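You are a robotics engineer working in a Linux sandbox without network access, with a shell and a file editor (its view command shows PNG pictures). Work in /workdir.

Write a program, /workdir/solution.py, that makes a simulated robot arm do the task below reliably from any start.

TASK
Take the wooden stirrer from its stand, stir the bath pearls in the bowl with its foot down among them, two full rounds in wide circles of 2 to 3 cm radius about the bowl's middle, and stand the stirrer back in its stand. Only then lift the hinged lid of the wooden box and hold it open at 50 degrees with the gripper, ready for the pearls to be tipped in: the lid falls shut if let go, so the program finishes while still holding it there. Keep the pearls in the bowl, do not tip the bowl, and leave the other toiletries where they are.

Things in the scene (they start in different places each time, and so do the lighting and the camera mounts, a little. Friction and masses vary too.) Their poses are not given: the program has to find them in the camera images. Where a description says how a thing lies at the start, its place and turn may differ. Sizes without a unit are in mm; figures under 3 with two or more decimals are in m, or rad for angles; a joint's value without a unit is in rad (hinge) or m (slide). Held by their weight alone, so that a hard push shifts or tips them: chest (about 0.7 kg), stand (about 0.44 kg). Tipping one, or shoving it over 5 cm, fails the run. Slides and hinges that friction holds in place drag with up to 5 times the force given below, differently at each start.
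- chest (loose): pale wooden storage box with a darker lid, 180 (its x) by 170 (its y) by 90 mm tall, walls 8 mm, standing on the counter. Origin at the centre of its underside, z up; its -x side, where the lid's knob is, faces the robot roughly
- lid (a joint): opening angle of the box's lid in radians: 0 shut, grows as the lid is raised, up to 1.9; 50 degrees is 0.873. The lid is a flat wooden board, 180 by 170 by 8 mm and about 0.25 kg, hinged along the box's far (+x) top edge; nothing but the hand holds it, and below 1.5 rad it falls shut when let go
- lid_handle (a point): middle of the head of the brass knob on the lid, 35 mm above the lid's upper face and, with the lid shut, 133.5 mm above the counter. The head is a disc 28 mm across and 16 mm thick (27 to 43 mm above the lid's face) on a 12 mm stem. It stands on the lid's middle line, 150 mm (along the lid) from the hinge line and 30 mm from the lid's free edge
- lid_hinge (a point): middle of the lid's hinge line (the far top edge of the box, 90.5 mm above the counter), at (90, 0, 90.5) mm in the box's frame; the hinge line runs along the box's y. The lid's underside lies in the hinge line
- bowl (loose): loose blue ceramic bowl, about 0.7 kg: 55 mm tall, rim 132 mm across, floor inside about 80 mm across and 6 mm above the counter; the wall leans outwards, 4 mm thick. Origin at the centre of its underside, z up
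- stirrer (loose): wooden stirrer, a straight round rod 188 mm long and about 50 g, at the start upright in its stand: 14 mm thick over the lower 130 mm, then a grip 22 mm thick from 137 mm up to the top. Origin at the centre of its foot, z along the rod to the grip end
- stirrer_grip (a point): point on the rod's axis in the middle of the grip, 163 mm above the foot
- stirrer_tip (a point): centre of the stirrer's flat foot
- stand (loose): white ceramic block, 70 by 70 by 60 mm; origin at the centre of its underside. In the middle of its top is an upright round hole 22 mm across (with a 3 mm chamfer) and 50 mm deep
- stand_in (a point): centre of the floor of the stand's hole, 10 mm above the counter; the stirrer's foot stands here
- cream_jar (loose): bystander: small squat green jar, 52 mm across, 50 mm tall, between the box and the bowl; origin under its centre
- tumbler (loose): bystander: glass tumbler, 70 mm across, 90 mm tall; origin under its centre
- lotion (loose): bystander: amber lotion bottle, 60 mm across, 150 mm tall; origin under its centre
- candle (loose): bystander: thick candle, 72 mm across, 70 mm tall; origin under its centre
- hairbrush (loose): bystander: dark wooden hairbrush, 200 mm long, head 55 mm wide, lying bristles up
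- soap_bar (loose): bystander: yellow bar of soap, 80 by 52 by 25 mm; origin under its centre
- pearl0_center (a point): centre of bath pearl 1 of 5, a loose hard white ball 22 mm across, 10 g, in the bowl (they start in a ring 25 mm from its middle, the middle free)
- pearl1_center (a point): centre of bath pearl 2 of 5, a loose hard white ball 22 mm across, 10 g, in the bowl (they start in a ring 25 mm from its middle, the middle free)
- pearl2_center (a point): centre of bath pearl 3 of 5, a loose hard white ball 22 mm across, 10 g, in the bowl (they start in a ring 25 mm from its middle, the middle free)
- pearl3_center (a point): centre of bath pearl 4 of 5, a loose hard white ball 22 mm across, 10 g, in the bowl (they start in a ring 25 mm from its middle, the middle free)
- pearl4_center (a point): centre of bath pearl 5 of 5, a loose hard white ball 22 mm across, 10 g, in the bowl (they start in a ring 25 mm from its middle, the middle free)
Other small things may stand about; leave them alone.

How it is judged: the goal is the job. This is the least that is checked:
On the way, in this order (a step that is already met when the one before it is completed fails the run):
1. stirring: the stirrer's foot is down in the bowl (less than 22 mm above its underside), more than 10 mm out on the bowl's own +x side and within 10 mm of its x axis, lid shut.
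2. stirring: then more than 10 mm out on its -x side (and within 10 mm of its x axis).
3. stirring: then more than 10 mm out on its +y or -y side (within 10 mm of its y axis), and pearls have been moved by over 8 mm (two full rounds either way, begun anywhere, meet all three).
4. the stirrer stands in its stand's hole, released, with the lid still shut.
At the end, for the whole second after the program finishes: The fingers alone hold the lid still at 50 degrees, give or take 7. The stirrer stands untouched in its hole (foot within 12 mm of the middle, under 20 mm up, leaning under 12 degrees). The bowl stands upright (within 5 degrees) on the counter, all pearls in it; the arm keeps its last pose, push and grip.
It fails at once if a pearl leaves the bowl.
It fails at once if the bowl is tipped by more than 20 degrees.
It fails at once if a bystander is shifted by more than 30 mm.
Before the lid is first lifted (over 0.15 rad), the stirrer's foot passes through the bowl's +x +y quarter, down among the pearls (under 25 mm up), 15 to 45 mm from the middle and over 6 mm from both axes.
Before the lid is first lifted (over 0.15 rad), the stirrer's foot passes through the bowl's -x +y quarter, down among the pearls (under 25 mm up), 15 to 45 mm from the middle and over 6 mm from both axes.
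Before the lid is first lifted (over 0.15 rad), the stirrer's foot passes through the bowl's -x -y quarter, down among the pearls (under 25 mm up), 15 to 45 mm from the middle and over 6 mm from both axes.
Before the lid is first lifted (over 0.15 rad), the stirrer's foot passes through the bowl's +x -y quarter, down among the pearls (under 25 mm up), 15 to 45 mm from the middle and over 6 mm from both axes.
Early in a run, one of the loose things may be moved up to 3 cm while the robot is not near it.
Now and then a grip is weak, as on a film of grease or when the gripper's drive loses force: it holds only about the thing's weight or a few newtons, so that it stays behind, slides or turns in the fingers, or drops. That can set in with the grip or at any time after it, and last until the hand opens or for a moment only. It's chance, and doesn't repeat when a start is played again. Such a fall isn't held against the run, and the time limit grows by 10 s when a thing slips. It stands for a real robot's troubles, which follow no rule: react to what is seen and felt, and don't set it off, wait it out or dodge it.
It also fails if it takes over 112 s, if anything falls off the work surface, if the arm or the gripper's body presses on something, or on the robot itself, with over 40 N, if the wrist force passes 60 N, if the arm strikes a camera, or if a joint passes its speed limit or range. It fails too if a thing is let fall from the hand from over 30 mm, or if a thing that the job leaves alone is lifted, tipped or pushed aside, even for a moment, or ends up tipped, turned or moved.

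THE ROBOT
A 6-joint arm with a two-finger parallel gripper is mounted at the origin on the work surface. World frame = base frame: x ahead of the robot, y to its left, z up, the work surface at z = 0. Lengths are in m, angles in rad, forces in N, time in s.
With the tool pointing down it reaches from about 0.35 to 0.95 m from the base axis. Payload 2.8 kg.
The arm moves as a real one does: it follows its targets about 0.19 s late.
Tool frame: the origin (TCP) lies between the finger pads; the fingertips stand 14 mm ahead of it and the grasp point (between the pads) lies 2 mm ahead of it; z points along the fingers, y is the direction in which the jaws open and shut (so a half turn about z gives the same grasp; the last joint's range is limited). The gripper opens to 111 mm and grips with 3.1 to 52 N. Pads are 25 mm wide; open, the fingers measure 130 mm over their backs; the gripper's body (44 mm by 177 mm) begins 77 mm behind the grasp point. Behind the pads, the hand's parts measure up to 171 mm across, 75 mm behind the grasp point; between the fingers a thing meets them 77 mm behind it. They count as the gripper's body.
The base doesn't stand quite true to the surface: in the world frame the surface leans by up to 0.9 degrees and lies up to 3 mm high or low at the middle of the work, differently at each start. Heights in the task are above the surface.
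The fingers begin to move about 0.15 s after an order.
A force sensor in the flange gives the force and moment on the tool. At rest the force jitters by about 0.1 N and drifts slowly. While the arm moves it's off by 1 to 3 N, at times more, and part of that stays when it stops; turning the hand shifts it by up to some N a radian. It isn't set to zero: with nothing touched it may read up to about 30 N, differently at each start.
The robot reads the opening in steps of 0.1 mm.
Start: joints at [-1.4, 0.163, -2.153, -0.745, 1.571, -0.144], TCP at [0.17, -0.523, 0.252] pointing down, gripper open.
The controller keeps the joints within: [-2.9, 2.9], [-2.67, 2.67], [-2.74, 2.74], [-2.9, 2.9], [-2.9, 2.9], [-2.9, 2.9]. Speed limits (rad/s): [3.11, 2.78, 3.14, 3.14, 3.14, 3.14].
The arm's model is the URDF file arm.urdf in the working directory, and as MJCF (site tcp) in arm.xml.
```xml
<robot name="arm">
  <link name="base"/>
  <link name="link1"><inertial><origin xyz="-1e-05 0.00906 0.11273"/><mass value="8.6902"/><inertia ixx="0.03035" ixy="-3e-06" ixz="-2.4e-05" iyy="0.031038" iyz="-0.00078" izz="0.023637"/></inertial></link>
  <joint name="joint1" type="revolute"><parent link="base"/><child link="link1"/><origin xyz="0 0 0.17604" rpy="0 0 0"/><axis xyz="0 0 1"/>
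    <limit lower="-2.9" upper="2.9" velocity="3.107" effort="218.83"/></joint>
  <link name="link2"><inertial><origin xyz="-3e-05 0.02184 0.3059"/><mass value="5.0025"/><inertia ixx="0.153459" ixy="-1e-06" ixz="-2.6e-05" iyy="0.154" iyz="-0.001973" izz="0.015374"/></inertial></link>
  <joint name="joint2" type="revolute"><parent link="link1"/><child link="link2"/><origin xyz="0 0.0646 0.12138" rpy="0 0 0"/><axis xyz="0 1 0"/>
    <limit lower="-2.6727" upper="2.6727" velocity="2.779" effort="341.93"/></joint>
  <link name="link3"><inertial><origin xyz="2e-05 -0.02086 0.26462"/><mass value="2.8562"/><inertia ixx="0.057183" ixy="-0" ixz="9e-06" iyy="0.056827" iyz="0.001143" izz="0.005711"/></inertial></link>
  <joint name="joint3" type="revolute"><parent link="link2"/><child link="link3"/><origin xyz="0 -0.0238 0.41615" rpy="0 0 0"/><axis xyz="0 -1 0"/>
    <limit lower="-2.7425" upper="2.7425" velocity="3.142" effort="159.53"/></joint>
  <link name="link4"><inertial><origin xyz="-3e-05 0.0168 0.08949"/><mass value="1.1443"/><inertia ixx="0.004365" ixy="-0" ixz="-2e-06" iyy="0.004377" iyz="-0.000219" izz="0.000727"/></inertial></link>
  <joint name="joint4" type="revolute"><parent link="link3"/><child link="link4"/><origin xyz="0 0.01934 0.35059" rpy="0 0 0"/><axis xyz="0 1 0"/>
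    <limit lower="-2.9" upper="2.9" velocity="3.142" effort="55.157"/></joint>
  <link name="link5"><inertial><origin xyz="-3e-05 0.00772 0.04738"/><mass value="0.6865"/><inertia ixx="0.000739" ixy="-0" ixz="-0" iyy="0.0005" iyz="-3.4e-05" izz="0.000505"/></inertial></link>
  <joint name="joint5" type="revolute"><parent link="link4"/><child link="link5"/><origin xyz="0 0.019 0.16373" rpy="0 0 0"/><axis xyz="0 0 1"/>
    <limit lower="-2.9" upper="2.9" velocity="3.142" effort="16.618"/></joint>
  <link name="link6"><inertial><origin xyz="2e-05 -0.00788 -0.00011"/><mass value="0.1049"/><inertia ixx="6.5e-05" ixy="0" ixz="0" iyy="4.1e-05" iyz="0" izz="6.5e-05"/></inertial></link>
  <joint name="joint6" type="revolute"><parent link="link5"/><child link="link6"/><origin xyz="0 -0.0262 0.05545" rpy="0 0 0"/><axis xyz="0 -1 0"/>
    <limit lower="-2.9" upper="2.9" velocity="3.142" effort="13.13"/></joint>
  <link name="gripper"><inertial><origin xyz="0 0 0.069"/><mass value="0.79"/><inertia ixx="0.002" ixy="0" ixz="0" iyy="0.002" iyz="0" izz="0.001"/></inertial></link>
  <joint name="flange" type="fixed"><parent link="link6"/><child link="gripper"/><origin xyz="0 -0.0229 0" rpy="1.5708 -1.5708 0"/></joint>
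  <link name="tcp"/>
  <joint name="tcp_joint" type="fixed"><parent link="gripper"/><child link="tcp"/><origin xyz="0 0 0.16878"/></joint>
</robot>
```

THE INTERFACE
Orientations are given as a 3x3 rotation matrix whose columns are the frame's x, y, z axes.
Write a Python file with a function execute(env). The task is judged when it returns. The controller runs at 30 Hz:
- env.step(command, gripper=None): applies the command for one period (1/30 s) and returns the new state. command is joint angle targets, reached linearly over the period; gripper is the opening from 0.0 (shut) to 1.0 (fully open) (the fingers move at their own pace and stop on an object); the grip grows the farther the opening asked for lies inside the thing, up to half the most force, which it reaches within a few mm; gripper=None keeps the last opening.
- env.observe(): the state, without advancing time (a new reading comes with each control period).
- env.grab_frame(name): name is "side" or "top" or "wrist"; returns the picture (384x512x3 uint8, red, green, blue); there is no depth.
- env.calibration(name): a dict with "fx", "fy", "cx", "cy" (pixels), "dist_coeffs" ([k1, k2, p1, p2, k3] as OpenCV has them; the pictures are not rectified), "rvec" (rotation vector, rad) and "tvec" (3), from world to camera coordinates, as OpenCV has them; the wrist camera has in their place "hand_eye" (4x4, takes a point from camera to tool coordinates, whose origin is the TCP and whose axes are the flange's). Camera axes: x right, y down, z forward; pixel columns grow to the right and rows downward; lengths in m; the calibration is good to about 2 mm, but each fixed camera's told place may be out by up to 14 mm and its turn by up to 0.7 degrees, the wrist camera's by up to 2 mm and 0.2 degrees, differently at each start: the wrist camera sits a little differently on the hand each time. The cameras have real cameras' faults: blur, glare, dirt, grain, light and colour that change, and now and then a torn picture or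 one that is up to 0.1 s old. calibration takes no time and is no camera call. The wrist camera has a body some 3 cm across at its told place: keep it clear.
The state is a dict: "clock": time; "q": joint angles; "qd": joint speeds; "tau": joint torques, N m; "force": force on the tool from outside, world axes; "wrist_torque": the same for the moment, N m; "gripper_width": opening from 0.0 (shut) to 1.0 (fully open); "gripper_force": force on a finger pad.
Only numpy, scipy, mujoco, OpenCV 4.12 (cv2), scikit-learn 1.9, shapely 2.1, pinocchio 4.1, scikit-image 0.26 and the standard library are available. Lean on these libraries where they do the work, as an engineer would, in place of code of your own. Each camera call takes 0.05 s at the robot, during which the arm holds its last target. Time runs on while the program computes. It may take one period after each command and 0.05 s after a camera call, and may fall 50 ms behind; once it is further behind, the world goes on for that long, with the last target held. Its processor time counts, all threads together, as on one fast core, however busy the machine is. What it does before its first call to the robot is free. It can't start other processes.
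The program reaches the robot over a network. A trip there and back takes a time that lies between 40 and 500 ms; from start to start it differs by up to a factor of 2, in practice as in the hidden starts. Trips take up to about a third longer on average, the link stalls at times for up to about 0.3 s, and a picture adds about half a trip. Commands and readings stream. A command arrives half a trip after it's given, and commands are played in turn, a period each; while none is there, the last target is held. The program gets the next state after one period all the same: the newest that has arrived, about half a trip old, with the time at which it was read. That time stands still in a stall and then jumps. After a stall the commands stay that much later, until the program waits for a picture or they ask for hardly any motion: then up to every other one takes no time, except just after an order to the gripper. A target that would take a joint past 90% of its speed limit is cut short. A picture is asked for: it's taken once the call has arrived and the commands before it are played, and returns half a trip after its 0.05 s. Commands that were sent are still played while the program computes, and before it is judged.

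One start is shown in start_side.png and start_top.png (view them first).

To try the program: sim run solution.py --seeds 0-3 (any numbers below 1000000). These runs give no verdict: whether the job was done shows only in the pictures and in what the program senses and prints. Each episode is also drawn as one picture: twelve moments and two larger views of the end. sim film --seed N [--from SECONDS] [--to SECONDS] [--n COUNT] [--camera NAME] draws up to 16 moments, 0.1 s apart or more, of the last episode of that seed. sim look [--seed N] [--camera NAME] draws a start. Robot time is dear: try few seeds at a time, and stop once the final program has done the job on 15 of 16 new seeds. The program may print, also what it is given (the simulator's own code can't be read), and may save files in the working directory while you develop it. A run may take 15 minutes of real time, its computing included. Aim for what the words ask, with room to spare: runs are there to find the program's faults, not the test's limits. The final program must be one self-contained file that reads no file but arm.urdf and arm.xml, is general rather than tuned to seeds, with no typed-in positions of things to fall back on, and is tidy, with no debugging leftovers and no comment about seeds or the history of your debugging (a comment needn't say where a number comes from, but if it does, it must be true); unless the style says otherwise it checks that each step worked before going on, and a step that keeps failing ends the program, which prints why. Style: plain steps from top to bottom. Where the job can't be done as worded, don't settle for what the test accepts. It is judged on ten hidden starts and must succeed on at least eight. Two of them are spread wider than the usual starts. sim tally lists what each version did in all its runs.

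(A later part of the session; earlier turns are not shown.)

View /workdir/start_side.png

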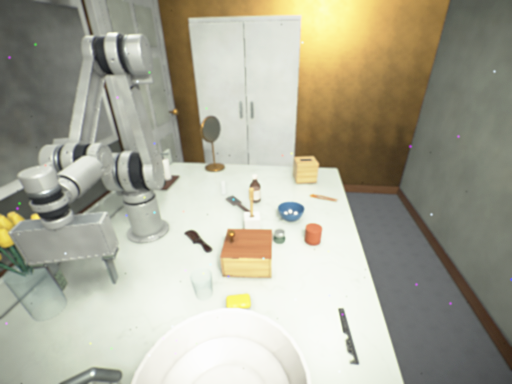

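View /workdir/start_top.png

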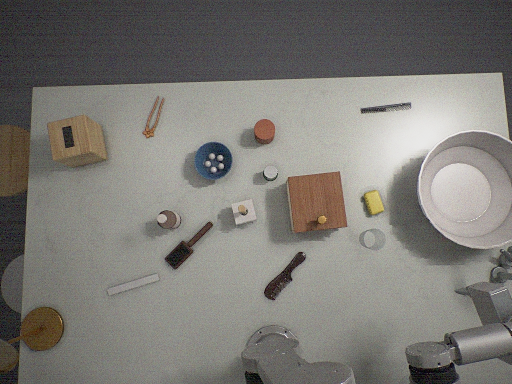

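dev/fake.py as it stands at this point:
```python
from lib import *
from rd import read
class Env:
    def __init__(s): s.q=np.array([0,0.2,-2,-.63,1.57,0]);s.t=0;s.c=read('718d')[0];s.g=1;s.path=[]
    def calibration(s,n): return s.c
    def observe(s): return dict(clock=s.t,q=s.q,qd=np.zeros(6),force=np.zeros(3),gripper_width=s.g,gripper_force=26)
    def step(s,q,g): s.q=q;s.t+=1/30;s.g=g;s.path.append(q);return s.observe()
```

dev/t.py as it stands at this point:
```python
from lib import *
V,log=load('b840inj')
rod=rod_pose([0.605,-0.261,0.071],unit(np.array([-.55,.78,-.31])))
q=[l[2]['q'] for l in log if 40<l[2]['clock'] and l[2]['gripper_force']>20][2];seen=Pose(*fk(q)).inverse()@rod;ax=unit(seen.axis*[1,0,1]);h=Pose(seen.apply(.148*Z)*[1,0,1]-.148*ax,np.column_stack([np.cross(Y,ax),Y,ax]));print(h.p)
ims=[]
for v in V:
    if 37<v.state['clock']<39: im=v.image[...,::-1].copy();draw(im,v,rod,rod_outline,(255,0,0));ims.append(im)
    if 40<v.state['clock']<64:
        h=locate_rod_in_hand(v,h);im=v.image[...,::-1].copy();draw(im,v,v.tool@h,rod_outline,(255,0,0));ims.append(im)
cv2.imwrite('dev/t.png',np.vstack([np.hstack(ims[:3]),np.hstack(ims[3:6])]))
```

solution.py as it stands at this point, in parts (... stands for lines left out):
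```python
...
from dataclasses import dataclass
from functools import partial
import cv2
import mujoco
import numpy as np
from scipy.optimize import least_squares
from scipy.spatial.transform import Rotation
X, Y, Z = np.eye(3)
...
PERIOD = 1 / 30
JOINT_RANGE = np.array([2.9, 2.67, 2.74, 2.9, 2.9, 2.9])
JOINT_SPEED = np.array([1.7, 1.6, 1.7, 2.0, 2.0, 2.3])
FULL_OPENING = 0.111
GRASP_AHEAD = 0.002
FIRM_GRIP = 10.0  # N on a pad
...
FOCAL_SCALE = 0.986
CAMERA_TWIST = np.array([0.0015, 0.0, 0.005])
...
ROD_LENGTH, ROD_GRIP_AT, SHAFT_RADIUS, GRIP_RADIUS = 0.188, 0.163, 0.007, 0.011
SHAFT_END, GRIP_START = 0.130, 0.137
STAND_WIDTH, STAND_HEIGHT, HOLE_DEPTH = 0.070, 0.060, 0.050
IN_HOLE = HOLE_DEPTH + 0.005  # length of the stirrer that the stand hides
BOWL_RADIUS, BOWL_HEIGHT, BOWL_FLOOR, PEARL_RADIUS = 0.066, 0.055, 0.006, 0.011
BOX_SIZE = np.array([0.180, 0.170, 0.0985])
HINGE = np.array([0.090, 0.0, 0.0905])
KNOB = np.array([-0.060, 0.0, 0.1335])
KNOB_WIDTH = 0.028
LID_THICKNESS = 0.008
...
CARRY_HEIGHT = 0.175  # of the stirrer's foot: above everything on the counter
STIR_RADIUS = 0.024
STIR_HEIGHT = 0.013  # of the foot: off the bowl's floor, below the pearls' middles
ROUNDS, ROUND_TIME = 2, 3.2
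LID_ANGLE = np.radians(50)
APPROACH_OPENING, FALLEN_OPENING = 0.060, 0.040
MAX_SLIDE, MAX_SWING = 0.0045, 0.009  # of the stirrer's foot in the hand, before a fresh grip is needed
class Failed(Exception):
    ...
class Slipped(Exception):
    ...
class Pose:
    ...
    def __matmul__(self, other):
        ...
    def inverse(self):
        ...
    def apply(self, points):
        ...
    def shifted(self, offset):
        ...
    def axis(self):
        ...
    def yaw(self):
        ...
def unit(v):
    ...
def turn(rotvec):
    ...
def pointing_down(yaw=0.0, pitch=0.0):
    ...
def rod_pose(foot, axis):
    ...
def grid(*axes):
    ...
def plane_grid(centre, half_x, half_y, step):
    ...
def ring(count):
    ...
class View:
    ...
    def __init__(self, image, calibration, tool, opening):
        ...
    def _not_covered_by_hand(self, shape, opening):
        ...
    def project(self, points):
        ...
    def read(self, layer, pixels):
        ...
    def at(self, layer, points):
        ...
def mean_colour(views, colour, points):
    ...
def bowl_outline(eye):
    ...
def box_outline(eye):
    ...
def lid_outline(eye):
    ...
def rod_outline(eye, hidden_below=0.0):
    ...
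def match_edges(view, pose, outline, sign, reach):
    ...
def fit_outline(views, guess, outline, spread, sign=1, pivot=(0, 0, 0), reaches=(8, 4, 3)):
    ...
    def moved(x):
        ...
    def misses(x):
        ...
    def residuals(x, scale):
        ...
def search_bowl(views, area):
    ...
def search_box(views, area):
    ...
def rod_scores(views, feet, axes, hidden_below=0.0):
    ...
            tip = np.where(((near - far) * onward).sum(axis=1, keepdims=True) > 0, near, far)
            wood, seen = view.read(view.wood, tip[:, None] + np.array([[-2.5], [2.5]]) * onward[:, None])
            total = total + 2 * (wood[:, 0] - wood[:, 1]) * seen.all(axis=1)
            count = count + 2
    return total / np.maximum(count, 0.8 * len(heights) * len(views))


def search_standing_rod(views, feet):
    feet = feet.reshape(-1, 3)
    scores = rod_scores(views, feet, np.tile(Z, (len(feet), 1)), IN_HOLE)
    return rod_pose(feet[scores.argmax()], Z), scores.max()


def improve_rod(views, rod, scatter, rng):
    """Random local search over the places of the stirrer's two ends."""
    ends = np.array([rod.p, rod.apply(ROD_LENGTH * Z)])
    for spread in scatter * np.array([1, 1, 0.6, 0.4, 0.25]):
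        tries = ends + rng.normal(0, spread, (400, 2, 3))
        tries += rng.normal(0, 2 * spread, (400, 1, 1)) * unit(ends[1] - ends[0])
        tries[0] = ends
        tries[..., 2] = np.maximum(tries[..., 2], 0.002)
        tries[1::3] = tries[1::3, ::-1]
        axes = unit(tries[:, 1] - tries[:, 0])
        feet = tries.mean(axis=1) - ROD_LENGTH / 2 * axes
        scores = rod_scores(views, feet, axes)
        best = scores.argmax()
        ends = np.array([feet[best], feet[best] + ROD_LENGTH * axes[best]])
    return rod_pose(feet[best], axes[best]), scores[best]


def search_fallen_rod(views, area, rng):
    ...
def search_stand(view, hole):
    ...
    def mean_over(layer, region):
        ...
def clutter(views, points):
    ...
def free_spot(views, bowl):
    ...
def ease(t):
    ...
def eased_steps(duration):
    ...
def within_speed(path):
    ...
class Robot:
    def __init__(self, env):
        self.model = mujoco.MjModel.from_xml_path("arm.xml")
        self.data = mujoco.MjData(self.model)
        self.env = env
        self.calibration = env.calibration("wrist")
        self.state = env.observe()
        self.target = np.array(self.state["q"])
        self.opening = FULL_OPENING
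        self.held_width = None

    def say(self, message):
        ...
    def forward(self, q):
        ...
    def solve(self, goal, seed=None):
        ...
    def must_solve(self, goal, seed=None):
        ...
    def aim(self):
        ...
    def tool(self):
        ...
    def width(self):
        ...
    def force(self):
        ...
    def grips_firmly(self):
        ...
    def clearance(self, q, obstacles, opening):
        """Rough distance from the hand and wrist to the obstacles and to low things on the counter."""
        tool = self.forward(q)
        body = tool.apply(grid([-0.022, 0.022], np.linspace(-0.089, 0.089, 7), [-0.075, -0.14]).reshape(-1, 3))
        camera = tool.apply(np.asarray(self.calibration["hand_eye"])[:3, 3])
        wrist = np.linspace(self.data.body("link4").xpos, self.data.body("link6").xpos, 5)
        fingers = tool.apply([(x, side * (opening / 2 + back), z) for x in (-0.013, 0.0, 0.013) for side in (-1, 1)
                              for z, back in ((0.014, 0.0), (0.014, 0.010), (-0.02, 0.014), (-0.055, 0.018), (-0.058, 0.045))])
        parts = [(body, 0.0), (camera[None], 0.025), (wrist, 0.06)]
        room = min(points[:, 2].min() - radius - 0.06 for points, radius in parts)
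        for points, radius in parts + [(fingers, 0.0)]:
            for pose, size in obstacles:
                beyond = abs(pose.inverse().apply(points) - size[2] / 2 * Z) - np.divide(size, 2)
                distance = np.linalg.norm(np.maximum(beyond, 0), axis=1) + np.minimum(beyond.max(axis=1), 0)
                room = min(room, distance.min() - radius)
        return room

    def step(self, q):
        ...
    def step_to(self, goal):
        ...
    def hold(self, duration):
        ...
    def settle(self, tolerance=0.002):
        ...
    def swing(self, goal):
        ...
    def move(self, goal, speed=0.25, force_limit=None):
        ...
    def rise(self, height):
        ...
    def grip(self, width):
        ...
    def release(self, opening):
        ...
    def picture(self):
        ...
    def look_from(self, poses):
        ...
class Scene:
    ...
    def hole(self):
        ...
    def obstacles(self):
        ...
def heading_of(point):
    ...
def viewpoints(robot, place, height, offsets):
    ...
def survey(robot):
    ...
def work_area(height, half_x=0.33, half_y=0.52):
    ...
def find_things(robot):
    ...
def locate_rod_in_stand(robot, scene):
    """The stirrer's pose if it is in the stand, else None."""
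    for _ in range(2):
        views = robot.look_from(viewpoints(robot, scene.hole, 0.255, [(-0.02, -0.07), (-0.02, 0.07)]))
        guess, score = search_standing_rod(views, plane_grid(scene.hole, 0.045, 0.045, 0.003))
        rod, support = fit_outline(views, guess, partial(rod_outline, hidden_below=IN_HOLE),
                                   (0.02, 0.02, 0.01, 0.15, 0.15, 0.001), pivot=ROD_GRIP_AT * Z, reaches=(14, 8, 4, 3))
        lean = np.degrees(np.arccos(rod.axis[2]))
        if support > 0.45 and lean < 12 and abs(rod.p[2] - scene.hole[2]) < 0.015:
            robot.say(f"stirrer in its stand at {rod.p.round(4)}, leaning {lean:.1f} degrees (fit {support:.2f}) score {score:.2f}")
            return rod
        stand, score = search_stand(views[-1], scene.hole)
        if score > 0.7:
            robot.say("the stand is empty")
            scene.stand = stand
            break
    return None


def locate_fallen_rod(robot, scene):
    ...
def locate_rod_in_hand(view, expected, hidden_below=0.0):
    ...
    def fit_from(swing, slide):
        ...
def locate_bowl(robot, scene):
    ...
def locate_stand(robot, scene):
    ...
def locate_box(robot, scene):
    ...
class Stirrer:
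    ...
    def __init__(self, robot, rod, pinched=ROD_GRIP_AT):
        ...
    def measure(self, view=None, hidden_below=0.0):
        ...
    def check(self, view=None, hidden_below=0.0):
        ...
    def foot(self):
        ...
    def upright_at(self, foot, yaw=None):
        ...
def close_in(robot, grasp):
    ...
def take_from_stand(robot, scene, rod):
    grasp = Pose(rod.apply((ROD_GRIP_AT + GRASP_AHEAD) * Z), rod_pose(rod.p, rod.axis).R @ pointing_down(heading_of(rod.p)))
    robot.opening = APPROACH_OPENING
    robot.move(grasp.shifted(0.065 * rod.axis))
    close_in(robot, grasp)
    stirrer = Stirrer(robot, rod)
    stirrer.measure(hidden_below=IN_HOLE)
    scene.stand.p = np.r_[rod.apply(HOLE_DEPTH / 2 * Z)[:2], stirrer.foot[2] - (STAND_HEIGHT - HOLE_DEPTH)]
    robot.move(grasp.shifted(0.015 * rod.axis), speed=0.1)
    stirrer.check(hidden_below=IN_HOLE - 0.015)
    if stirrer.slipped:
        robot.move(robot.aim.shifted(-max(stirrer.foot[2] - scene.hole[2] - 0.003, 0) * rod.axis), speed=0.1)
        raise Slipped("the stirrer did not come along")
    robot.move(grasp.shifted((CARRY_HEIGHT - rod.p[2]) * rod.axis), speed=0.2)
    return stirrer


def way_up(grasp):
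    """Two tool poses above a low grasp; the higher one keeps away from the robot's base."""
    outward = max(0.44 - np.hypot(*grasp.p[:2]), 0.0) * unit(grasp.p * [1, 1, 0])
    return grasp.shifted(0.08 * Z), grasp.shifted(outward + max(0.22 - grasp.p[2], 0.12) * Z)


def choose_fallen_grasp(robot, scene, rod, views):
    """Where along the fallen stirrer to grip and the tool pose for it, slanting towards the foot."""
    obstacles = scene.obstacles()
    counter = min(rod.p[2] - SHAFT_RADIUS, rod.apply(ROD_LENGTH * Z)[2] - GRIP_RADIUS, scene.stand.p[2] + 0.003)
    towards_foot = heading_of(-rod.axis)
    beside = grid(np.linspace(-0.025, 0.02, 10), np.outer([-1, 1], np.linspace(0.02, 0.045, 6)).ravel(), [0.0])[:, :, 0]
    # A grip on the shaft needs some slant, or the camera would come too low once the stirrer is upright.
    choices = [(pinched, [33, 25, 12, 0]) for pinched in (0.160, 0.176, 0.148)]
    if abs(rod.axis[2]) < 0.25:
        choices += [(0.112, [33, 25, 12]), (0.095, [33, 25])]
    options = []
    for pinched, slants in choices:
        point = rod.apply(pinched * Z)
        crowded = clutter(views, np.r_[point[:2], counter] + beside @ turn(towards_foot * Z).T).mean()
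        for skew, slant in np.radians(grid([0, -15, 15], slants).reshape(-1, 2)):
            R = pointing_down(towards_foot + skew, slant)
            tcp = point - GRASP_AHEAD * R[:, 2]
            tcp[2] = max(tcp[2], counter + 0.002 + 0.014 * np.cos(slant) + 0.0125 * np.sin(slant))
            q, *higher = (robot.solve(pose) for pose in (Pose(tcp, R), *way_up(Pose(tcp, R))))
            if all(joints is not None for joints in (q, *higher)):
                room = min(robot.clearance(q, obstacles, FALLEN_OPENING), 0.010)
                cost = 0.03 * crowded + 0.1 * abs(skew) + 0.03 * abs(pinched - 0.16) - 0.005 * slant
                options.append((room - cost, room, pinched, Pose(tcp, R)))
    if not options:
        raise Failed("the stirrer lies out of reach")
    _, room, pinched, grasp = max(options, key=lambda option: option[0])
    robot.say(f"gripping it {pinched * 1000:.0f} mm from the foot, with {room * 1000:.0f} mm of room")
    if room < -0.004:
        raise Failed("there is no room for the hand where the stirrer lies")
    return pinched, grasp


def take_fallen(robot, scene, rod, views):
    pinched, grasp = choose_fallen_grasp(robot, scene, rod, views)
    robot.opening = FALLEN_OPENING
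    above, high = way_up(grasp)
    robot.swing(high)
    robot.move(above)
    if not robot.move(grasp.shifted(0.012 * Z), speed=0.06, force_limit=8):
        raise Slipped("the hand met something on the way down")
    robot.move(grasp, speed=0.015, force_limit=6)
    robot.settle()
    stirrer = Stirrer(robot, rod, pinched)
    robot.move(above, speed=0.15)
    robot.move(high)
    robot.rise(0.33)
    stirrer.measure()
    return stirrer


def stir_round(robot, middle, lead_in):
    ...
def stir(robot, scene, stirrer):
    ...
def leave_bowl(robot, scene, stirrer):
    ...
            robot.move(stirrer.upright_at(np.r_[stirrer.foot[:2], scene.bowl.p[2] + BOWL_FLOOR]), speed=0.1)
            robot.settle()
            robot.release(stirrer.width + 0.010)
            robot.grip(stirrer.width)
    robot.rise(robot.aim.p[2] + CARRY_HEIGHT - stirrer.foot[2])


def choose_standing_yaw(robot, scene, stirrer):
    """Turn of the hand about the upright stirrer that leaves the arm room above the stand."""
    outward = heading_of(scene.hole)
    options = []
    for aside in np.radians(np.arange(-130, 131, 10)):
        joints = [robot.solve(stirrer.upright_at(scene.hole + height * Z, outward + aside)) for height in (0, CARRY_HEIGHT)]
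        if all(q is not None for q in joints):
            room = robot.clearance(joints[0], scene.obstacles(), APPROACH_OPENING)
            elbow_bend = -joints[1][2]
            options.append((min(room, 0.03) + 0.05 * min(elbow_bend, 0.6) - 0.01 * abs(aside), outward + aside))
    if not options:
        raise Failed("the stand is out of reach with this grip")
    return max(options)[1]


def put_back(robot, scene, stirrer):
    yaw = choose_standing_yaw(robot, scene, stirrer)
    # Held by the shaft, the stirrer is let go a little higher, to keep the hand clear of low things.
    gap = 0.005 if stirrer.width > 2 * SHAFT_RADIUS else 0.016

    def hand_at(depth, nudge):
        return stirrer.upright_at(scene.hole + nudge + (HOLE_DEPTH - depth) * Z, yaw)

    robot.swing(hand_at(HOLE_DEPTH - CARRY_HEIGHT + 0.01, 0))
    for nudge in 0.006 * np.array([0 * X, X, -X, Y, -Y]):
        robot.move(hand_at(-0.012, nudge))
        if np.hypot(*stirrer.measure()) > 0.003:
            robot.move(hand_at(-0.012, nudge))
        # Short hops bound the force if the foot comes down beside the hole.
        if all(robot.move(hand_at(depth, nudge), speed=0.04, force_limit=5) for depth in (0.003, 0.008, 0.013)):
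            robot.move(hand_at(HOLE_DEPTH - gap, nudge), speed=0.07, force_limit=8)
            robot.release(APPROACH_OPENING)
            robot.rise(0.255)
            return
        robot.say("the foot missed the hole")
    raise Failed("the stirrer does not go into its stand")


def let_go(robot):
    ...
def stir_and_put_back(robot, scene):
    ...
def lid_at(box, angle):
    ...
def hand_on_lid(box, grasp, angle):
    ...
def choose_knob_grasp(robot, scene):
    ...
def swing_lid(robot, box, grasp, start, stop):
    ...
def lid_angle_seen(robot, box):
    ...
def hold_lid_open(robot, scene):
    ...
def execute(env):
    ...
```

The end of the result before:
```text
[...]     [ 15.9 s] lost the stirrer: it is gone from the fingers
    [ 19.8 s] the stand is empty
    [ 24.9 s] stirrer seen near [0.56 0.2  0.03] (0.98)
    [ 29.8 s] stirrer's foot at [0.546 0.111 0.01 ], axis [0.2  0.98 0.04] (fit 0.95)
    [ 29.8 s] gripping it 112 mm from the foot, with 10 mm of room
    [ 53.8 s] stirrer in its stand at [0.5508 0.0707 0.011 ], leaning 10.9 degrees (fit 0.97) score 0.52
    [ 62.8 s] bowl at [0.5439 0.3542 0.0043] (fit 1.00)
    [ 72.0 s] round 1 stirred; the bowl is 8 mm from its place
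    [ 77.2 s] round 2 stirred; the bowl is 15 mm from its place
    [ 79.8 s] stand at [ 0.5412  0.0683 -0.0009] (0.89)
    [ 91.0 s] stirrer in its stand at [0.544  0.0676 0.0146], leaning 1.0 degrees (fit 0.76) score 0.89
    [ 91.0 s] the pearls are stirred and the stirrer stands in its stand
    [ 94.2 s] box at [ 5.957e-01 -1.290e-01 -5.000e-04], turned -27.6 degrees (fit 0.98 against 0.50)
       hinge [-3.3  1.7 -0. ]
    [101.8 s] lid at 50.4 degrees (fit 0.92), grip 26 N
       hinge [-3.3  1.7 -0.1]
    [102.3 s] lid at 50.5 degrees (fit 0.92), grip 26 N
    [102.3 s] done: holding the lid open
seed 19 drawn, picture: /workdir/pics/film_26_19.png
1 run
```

```bash
cd /workdir; python3 - <<'E'
s=open('solution.py').read()
def rep(a,b):
    global s
    assert s.count(a)==1,a
    s=s.replace(a,b)
def between(a,b,new):
    global s
    i=s.index(a);j=s.index(b,i);s=s[:i]+new+s[j:]
rep("choices += [(0.112, [33, 25, 12]), (0.095, [33, 25])]","choices += [(0.112, [33, 25, 12]), (0.095, [33, 25, 12]), (0.080, [33, 25, 18])]")
rep("0.03 * abs(pinched - 0.16) - 0.005 * slant","0.05 * abs(pinched - 0.16) - 0.01 * slant")
between("def way_up","def choose_fallen_grasp",'''def way_up(grasp):
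    """Two tool poses above a low grasp; the higher one is drawn towards the middle of the arm's reach."""
    distance = np.hypot(*grasp.p[:2])
    outward = (np.clip(distance, 0.46, 0.72) - distance) * unit(grasp.p * [1, 1, 0])
    return grasp.shifted(0.08 * Z), grasp.shifted(outward + max(0.24 - grasp.p[2], 0.12) * Z)


''')
rep("else 0.016\n","else 0.019\n")
between("def choose_standing_yaw","def put_back",'''def choose_standing_yaw(robot, scene, stirrer, foot):
    """Turn of the hand about the upright stirrer that leaves the arm room, down to `foot` in the stand."""
    outward = heading_of(foot)
    options = []
    for aside in np.radians(np.arange(-130, 131, 10)):
        low = stirrer.upright_at(foot, outward + aside)
        joints = [robot.solve(low), robot.solve(low.shifted((CARRY_HEIGHT - foot[2]) * Z))]
        if all(q is not None for q in joints):
            room = robot.clearance(joints[0], scene.obstacles(), APPROACH_OPENING)
            camera = low.apply(robot.camera_place)
            below_camera = plane_grid(camera * [1, 1, 0], 0.03, 0.03, 0.005)
            crowded = clutter(scene.first_views, below_camera).mean() if camera[2] < 0.12 else 0.0
            elbow_bend = -joints[1][2]
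            options.append((min(room, 0.03) + 0.05 * min(elbow_bend, 0.6) - 0.01 * abs(aside) - 0.05 * crowded,
                            outward + aside))
    if not options:
        raise Failed("the stand is out of reach with this grip")
    return max(options)[1]


''')
rep("    yaw = choose_standing_yaw(robot, scene, stirrer)\n","")
rep("else 0.019\n","else 0.019\n    yaw = choose_standing_yaw(robot, scene, stirrer, scene.hole + gap * Z)\n")
rep('camera = tool.apply(np.asarray(self.calibration["hand_eye"])[:3, 3])','camera = tool.apply(self.camera_place)')
rep('''        self.state = env.observe()
        self.target =''','''        self.camera_place = np.asarray(self.calibration["hand_eye"])[:3, 3]
        self.state = env.observe()
        self.target =''')
between("def search_standing_rod","def improve_rod",'''def search_standing_rod(views, feet, axes=(Z,)):
    """Best of the given feet and axes for the stirrer in its stand."""
    feet = feet.reshape(-1, 3)
    scores = np.array([rod_scores(views, feet, np.tile(axis, (len(feet), 1)), IN_HOLE) for axis in axes])
    axis, foot = np.unravel_index(scores.argmax(), scores.shape)
    return rod_pose(feet[foot], axes[axis]), scores.max()


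''')
rep("        guess, score = search_standing_rod(views, plane_grid(scene.hole, 0.045, 0.045, 0.003))\n","        guess, score = search_standing_rod(views, plane_grid(scene.hole, 0.044, 0.044, 0.004), [Z, *unit(Z + 0.16 * ring(8))])\n")
open('solution.py','w').write(s)
E
cat > dev/t.py <<'E'
from fake import *
import solution
r=Robot(Env())
for tag,foot,ax,bowl,box,stand in (('b9b9inj',[0.494,0.099,0.015],[-.99,.12,-.01],[.544,.267],[.55,-.18],[.4635,-.012]),('b9e9inj',[0.434,-0.224,0.007],[-.51,.86,.01],[.535,-.2],[.55,.35],[.55,.137]),('b840inj',[0.637,-0.407,0.007],[.99,-.16,.03],[.62,-.31],[.62,.2],[.514,-.055])):
    V,_=load(tag);P=lambda a:Pose(np.r_[a,0],np.eye(3));sc=Scene(P(bowl),P(box),P(stand),V[:3]);rod=rod_pose(foot,unit(np.array(ax)))
    views=[v for v in V if abs(v.tool.p[2]-.27)<.004][-3:]
    t=time.process_time();p,g=choose_fallen_grasp(r,sc,rod,views);print(p,g.p,np.degrees(np.arccos(-g.axis[2])),time.process_time()-t)
    st=Stirrer.__new__(Stirrer);st.robot=r;seen=g.inverse()@rod;a=unit(seen.axis*[1,0,1]);st.pose=Pose(seen.p*[1,0,1],np.column_stack([np.cross(Y,a),Y,a]))
    t=time.process_time();y=choose_standing_yaw(r,sc,st,sc.hole+.019*Z);print(np.degrees(y),st.upright_at(sc.hole+.019*Z,y).apply(r.camera_place),time.process_time()-t)
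V,_=load('13f8inj');L=[v for v in V if abs(v.tool.p[2]-.255)<.003]
for views in zip(L[::2],L[1::2]):
    g,s=search_standing_rod(views,plane_grid(np.array([.545,.069,.01]),.044,.044,.004),[Z,*unit(Z+.16*ring(8))]);print(g.p,g.axis,s)
ims=[]
for vs,c in ((V[:3],[.55,0,0]),([v for v in V if abs(v.tool.p[2]-.27)<.004][-3:],[.56,.2,0])):
    ims.append((255*clutter(vs,plane_grid(np.array(c),.3,.4,.001))[::-1,::-1]).astype(np.uint8))
cv2.imwrite('dev/t.png',np.hstack(ims))
E
python3 dev/t.py
```

View /workdir/dev/t.png

```text
Traceback (most recent call last):
  File "/workdir/dev/t.py", line 7, in <module>
    t=time.process_time();p,g=choose_fallen_grasp(r,sc,rod,views);print(p,g.p,np.degrees(np.arccos(-g.axis[2])),time.process_time()-t)
                              ~~~~~~~~~~~~~~~~~~~^^^^^^^^^^^^^^^^
  File "/workdir/solution.py", line 934, in choose_fallen_grasp
    raise Failed("the stirrer lies out of reach")
solution.Failed: the stirrer lies out of reach
```

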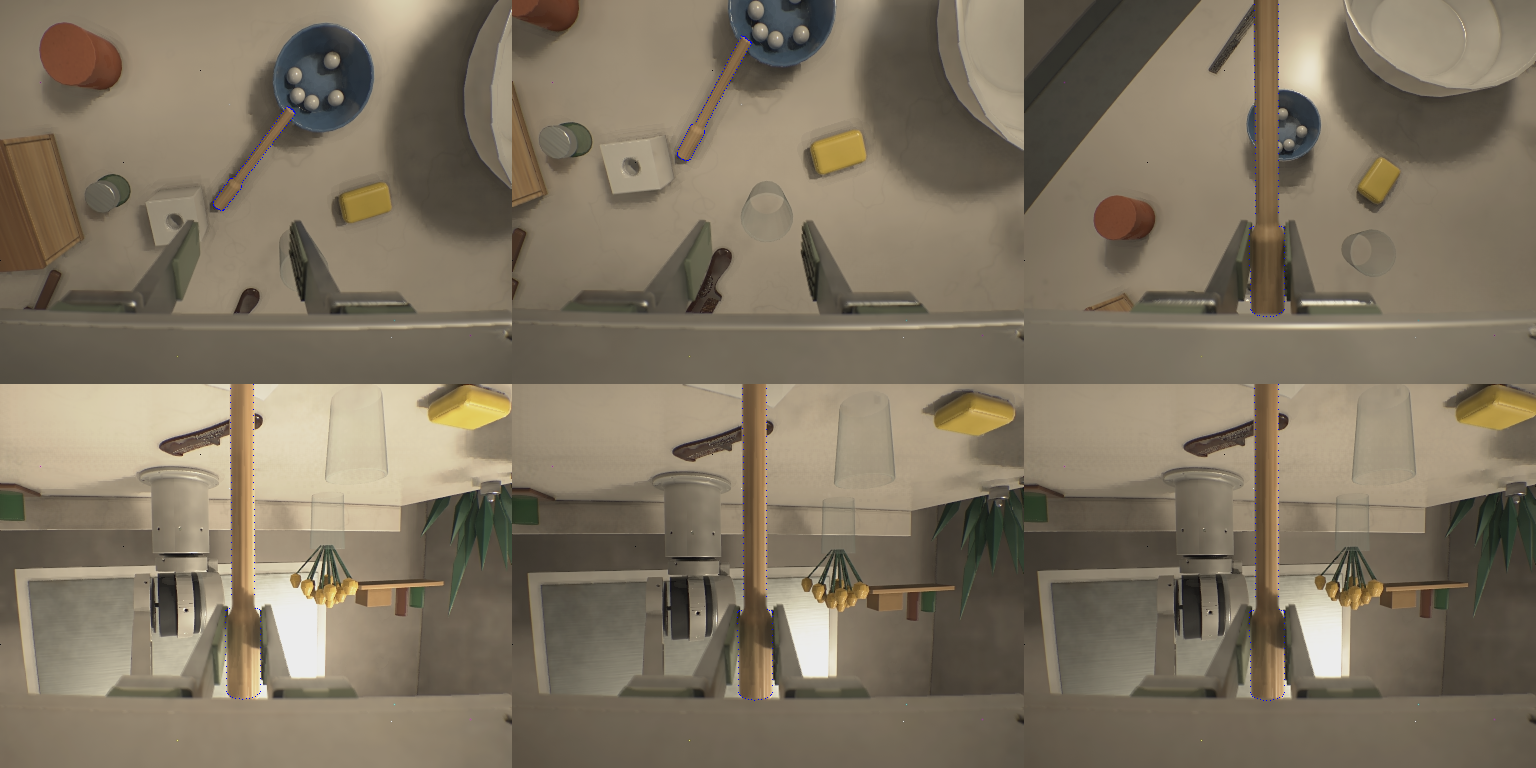

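```bash
cd /workdir; wc -l solution.py; cat > dev/t2.py <<'E'
from fake import *
r=Robot(Env())
for z in (.017,.05,.1,.17,.24,.33):
    print(z,[(s,next((round(x,3).item() for x in np.arange(.3,.6,.005) if r.solve(Pose(np.array([x,0,z]),pointing_down(np.radians(-20),np.radians(s)))) is not None),None)) for s in (-10,0,12,18,25,33)])
E
python3 dev/t2.py
```

```text
1179 solution.py
0.017 [(-10, 0.36), (0, 0.385), (12, 0.395), (18, 0.4), (25, 0.435), (33, 0.48)]
0.05 [(-10, 0.36), (0, 0.395), (12, 0.415), (18, 0.415), (25, 0.43), (33, 0.475)]
0.1 [(-10, 0.35), (0, 0.4), (12, 0.435), (18, 0.44), (25, 0.44), (33, 0.465)]
0.17 [(-10, 0.305), (0, 0.375), (12, 0.43), (18, 0.45), (25, 0.465), (33, 0.465)]
0.24 [(-10, 0.3), (0, 0.3), (12, 0.395), (18, 0.43), (25, 0.46), (33, 0.475)]
0.33 [(-10, 0.3), (0, 0.3), (12, 0.3), (18, 0.3), (25, 0.395), (33, 0.445)]
```

```bash
cd /workdir; python3 - <<'E'
s=open('solution.py').read()
def rep(a,b):
    global s
    assert s.count(a)==1,a
    s=s.replace(a,b)
def between(a,b,new):
    global s
    i=s.index(a);j=s.index(b,i);s=s[:i]+new+s[j:]
between("def way_up","def choose_fallen_grasp",'''def way_up(grasp):
    """Two tool poses above a low grasp, drawn towards the middle of the arm's reach."""
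    distance = np.hypot(*grasp.p[:2])
    shift = (np.clip(distance, 0.49, 0.72) - distance) * unit(grasp.p * [1, 1, 0])
    # While the fingers are still low they move only along the stirrer.
    along = np.cross(Z, grasp.R[:, 1])
    return (grasp.shifted(np.clip(0.6 * shift @ along, -0.04, 0.04) * along + 0.06 * Z),
            grasp.shifted(shift + max(0.24 - grasp.p[2], 0.12) * Z))


''')
rep("robot.move(grasp.shifted(0.012 * Z), speed=0.06, force_limit=8)","robot.move(grasp.shifted(0.2 * (above.p - grasp.p)), speed=0.06, force_limit=8)")
rep('''    grasp = Pose(rod.apply((ROD_GRIP_AT + GRASP_AHEAD) * Z), rod_pose(rod.p, rod.axis).R @ pointing_down(heading_of(rod.p)))
''','''    # The hand leans with the stirrer, except towards the base, where the elbow would run out of range.
    outward = unit(rod.p * [1, 1, 0])
    lean = rod_pose(rod.p, unit(rod.axis - min(rod.axis @ outward, 0.0) * outward))
    grasp = Pose(rod.apply((ROD_GRIP_AT + GRASP_AHEAD) * Z), lean.R @ pointing_down(heading_of(outward)))
''')
open('solution.py','w').write(s)
E
python3 dev/t.py; grep -n "^def \|^class " solution.py | awk -F'[ (:]' '{printf "%s:%s ",$1,$3}'
```

View /workdir/dev/t.png

```text
[  0.0 s] gripping it 112 mm from the foot, with 10 mm of room
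0.112 [0.3824 0.1125 0.0204] 12.000000000000048 0.42048081800000014
28.51694542252493 [0.6143 0.0618 0.0916] 0.42613315899999993
[  0.0 s] gripping it 95 mm from the foot, with 10 mm of room
0.095 [ 0.3851 -0.1416  0.0179] 24.99999999999999 0.40950145199999977
13.987209864567074 [0.7248 0.1731 0.1161] 0.4964993620000002
[  0.0 s] gripping it 80 mm from the foot, with 10 mm of room
0.08 [ 0.717  -0.4199  0.0205] 33.00000000000001 0.5517708819999996
-6.107631644989457 [ 0.691  -0.0812  0.1285] 0.14288281099999978
[0.545 0.069 0.01 ] [0. 0. 1.] 0.9116065502166748
[0.553 0.113 0.01 ] [0.158  0.     0.9874] 0.3264988958835602
[0.545 0.065 0.01 ] [-0.158   0.      0.9874] 0.8402645357193486
[0.541 0.069 0.01 ] [0. 0. 1.] 0.8974690437316895
50:Failed 54:Slipped 61:Pose 86:unit 90:turn 94:pointing_down 99:rod_pose 103:grid 107:plane_grid 113:ring 120:View 180:mean_colour 190:bowl_outline 195:box_outline 209:lid_outline 222:rod_outline 248:match_edges 270:fit_outline 301:search_bowl 312:search_box 328:rod_scores 356:search_standing_rod 364:improve_rod 381:search_fallen_rod 406:search_stand 440:clutter 450:free_spot 463:ease 467:eased_steps 472:within_speed 479:Robot 662:Scene 684:heading_of 688:viewpoints 700:survey 706:work_area 710:find_things 723:locate_rod_in_stand 742:locate_fallen_rod 762:locate_rod_in_hand 794:locate_bowl 807:locate_stand 819:locate_box 836:Stirrer 880:close_in 886:take_from_stand 906:way_up 916:choose_fallen_grasp 948:take_fallen 966:stir_round 980:stir 1013:leave_bowl 1027:choose_standing_yaw 1047:put_back 1070:let_go 1079:stir_and_put_back 1106:lid_at 1111:hand_on_lid 1118:choose_knob_grasp 1135:swing_lid 1140:lid_angle_seen 1151:hold_lid_open 1177:execute
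```

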